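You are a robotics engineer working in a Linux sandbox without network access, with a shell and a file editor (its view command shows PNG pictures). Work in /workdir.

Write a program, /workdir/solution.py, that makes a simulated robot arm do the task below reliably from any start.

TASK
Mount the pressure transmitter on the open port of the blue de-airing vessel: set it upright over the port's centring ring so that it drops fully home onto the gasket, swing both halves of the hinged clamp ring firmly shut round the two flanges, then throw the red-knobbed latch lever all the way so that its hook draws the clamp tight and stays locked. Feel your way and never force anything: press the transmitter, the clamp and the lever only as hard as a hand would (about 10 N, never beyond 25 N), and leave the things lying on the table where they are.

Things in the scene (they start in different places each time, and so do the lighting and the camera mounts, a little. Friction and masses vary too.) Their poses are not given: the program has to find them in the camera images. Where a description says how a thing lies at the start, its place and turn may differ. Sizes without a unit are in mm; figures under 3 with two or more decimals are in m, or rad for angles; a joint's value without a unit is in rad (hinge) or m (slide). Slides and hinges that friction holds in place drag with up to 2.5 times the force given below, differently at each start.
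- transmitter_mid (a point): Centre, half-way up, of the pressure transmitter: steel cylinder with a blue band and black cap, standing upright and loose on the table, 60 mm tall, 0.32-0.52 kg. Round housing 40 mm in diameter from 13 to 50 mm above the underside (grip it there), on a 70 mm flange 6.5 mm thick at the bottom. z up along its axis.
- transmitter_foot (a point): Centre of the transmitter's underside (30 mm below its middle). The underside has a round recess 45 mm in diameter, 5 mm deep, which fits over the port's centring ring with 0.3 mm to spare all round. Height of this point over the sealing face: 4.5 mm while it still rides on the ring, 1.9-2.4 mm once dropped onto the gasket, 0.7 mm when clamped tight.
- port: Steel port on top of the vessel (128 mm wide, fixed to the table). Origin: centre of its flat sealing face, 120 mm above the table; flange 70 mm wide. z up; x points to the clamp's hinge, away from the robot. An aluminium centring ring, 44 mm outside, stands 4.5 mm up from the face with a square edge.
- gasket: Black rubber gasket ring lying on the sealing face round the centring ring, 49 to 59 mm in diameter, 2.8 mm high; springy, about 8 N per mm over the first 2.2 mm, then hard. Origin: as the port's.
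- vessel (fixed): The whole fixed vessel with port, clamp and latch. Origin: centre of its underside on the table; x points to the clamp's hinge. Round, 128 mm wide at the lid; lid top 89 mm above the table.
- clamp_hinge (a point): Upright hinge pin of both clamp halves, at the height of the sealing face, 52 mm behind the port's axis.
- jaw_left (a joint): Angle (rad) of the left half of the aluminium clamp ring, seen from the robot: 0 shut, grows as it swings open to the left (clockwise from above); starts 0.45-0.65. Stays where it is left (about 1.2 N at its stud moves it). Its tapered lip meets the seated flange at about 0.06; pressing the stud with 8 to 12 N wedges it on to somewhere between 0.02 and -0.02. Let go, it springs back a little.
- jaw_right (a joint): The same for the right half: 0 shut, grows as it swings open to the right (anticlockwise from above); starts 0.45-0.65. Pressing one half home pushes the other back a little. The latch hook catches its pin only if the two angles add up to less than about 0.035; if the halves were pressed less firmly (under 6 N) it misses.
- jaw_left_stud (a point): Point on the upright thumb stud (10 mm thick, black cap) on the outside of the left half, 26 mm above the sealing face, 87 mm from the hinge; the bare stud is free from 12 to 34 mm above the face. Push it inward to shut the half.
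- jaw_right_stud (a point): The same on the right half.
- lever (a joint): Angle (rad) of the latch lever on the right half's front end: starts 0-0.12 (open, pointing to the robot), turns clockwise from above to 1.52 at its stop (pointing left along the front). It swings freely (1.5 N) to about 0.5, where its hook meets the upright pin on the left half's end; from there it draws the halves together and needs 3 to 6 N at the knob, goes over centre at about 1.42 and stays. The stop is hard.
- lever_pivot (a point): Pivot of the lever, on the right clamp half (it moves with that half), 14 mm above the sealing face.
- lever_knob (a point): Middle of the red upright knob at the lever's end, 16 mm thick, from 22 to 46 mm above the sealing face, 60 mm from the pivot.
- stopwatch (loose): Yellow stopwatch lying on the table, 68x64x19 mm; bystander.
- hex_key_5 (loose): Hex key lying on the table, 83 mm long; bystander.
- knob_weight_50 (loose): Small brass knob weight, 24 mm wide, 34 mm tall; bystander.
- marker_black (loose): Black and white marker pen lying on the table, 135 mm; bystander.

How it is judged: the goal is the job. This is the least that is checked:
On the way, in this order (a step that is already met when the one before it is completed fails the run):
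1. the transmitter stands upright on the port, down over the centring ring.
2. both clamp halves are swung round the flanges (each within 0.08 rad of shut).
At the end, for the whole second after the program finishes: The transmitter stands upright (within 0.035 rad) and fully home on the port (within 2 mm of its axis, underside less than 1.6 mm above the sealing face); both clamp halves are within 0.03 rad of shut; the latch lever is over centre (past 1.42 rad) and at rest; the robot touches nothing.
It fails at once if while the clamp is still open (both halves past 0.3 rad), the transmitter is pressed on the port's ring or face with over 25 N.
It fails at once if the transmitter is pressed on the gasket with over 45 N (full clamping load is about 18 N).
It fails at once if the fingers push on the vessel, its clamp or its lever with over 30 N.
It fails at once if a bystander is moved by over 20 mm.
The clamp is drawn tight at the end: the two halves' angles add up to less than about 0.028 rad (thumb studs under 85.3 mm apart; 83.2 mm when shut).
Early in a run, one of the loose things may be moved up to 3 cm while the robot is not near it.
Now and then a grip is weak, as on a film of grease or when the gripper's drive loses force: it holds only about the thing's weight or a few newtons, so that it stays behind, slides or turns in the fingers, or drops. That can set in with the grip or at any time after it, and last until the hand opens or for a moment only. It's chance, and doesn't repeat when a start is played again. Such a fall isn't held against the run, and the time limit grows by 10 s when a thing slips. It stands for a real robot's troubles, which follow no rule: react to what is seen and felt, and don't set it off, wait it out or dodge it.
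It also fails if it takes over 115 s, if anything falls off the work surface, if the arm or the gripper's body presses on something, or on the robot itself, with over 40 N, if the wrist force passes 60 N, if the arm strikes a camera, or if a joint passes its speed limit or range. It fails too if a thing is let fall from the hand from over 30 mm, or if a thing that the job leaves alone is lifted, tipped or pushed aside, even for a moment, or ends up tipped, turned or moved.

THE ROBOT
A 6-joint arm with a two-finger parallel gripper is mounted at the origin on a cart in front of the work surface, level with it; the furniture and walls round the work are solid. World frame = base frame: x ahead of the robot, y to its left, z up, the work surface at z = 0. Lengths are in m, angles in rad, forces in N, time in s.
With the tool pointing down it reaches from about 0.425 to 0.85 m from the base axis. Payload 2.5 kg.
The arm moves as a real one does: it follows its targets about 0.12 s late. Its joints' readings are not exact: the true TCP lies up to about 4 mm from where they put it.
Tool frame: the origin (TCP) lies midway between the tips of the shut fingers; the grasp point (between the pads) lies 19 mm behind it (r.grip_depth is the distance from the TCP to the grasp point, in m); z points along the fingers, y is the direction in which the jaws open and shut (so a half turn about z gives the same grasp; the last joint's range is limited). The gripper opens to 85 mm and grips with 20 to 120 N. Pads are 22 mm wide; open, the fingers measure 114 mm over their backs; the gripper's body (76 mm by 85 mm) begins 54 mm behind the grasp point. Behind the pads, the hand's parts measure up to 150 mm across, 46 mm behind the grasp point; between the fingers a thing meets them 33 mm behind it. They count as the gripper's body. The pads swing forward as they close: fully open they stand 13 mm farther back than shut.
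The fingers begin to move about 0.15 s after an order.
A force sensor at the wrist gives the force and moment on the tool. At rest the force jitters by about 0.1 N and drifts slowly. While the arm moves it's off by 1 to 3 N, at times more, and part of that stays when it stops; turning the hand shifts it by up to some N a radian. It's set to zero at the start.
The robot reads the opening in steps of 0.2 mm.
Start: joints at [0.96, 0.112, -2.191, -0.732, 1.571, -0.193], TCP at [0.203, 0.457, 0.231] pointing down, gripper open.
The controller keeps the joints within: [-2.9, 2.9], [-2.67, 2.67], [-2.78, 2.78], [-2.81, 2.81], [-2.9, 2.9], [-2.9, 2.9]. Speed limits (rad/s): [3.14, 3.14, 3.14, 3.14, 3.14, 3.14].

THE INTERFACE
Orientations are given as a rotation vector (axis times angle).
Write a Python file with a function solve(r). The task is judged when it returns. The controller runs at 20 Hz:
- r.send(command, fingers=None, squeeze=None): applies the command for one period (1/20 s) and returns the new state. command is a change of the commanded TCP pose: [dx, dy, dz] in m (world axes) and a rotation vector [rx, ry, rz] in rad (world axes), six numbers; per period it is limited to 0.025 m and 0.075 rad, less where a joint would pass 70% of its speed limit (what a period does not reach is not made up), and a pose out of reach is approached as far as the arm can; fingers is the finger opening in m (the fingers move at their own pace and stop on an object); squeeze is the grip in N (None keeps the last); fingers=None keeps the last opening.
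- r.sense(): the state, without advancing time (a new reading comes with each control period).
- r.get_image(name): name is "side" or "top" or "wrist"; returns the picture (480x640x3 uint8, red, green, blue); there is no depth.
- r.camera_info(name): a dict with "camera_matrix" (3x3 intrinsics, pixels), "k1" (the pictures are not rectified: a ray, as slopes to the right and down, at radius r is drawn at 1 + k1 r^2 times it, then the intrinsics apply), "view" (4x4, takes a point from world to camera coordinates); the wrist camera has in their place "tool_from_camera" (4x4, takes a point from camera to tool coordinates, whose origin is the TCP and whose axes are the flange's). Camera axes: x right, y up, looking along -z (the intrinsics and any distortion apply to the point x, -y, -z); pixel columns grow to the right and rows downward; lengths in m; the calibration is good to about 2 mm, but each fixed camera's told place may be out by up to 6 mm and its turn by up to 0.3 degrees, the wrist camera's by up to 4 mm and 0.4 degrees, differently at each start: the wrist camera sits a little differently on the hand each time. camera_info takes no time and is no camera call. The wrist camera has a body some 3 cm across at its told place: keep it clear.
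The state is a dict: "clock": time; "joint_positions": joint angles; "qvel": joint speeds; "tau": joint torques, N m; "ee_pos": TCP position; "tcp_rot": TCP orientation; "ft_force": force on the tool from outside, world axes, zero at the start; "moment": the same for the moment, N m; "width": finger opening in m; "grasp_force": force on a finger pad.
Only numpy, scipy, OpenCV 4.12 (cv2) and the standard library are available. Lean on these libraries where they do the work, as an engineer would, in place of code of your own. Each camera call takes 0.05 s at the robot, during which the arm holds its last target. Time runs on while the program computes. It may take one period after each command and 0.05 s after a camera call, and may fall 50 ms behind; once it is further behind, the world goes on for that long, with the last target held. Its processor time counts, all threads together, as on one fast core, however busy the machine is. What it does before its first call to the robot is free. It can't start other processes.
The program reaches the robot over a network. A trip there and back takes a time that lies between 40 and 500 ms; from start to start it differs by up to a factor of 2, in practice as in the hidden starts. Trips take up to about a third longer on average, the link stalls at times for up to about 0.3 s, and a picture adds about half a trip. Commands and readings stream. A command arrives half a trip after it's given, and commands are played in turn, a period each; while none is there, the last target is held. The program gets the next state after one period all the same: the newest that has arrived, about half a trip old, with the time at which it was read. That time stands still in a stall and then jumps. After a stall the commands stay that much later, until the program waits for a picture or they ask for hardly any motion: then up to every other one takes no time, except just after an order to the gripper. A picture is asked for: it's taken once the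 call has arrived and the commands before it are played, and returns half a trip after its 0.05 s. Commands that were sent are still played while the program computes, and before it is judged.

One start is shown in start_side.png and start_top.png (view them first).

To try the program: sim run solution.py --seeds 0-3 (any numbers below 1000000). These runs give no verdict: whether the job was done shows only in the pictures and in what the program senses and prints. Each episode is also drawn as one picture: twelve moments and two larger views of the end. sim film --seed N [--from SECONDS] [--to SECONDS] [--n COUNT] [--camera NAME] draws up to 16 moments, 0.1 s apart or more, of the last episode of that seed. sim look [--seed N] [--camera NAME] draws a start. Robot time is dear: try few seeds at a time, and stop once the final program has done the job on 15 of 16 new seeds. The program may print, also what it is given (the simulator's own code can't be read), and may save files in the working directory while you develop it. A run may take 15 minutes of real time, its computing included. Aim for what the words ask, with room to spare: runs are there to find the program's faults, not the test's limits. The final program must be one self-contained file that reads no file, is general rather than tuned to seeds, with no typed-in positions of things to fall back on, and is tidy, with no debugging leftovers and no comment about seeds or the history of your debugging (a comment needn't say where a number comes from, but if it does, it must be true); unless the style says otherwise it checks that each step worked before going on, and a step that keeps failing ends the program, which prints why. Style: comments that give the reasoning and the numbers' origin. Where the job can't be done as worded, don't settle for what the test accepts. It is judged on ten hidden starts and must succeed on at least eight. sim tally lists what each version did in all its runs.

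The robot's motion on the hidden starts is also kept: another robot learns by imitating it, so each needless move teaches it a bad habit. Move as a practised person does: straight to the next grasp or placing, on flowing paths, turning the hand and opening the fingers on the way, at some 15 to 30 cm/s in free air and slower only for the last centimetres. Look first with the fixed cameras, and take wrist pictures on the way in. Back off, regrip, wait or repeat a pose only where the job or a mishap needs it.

View /workdir/start_side.png

View /workdir/start_top.png

```bash
cd /workdir; ls -la; sim --help; sim run --help; sim film --help; sim look --help; nproc; python3 -c "import matplotlib; print(matplotlib.__version__)"
```

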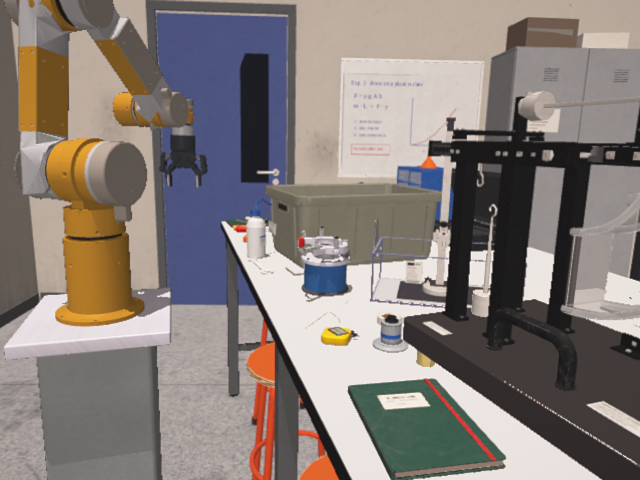

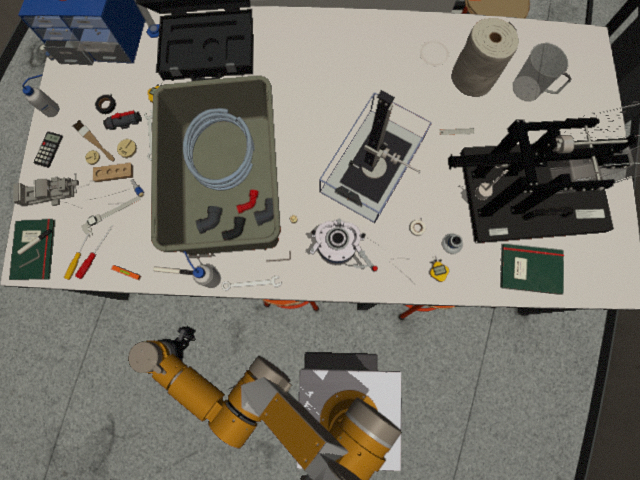

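```text
total 920
drwxr-xr-x  3 agent agent   4096 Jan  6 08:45 .
drwxr-xr-x 23 root  root    4096 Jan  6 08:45 ..
drwxr-xr-x  2 agent agent   4096 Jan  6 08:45 pics
-rw-r--r--  1 agent agent 387253 Jan  1  1970 start_side.png
-rw-r--r--  1 agent agent 538673 Jan  1  1970 start_top.png
usage: sim [-h] {run,look,film,tally} ...

positional arguments:
  {run,look,film,tally}

options:
  -h, --help            show this help message and exit
usage: sim run [-h] [--seeds SEEDS] [--film] program

positional arguments:
  program

options:
  -h, --help     show this help message and exit
  --seeds SEEDS
  --film
usage: sim film [-h] [--seed SEED] [--from START] [--to STOP] [--n N]
                [--camera CAMERA]

options:
  -h, --help       show this help message and exit
  --seed SEED
  --from START
  --to STOP
  --n N
  --camera CAMERA
usage: sim look [-h] [--seed SEED] [--camera CAMERA]

options:
  -h, --help       show this help message and exit
  --seed SEED
  --camera CAMERA
4
Traceback (most recent call last):
  File "<string>", line 1, in <module>
    import matplotlib; print(matplotlib.__version__)
    ^^^^^^^^^^^^^^^^^
ModuleNotFoundError: No module named 'matplotlib'
```

```bash
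cd /workdir; for s in 0 1 2 3; do sim look --seed $s; done; sim look --seed 0 --camera wrist; ls pics; sim tally
```

```text
picture: /workdir/pics/look_1.png
picture: /workdir/pics/look_2.png
picture: /workdir/pics/look_3.png
picture: /workdir/pics/look_4.png
picture: /workdir/pics/look_5.png
look_1.png
look_2.png
look_3.png
look_4.png
look_5.png
no runs yet
```

View /workdir/pics/look_1.png

View /workdir/pics/look_2.png

View /workdir/pics/look_5.png

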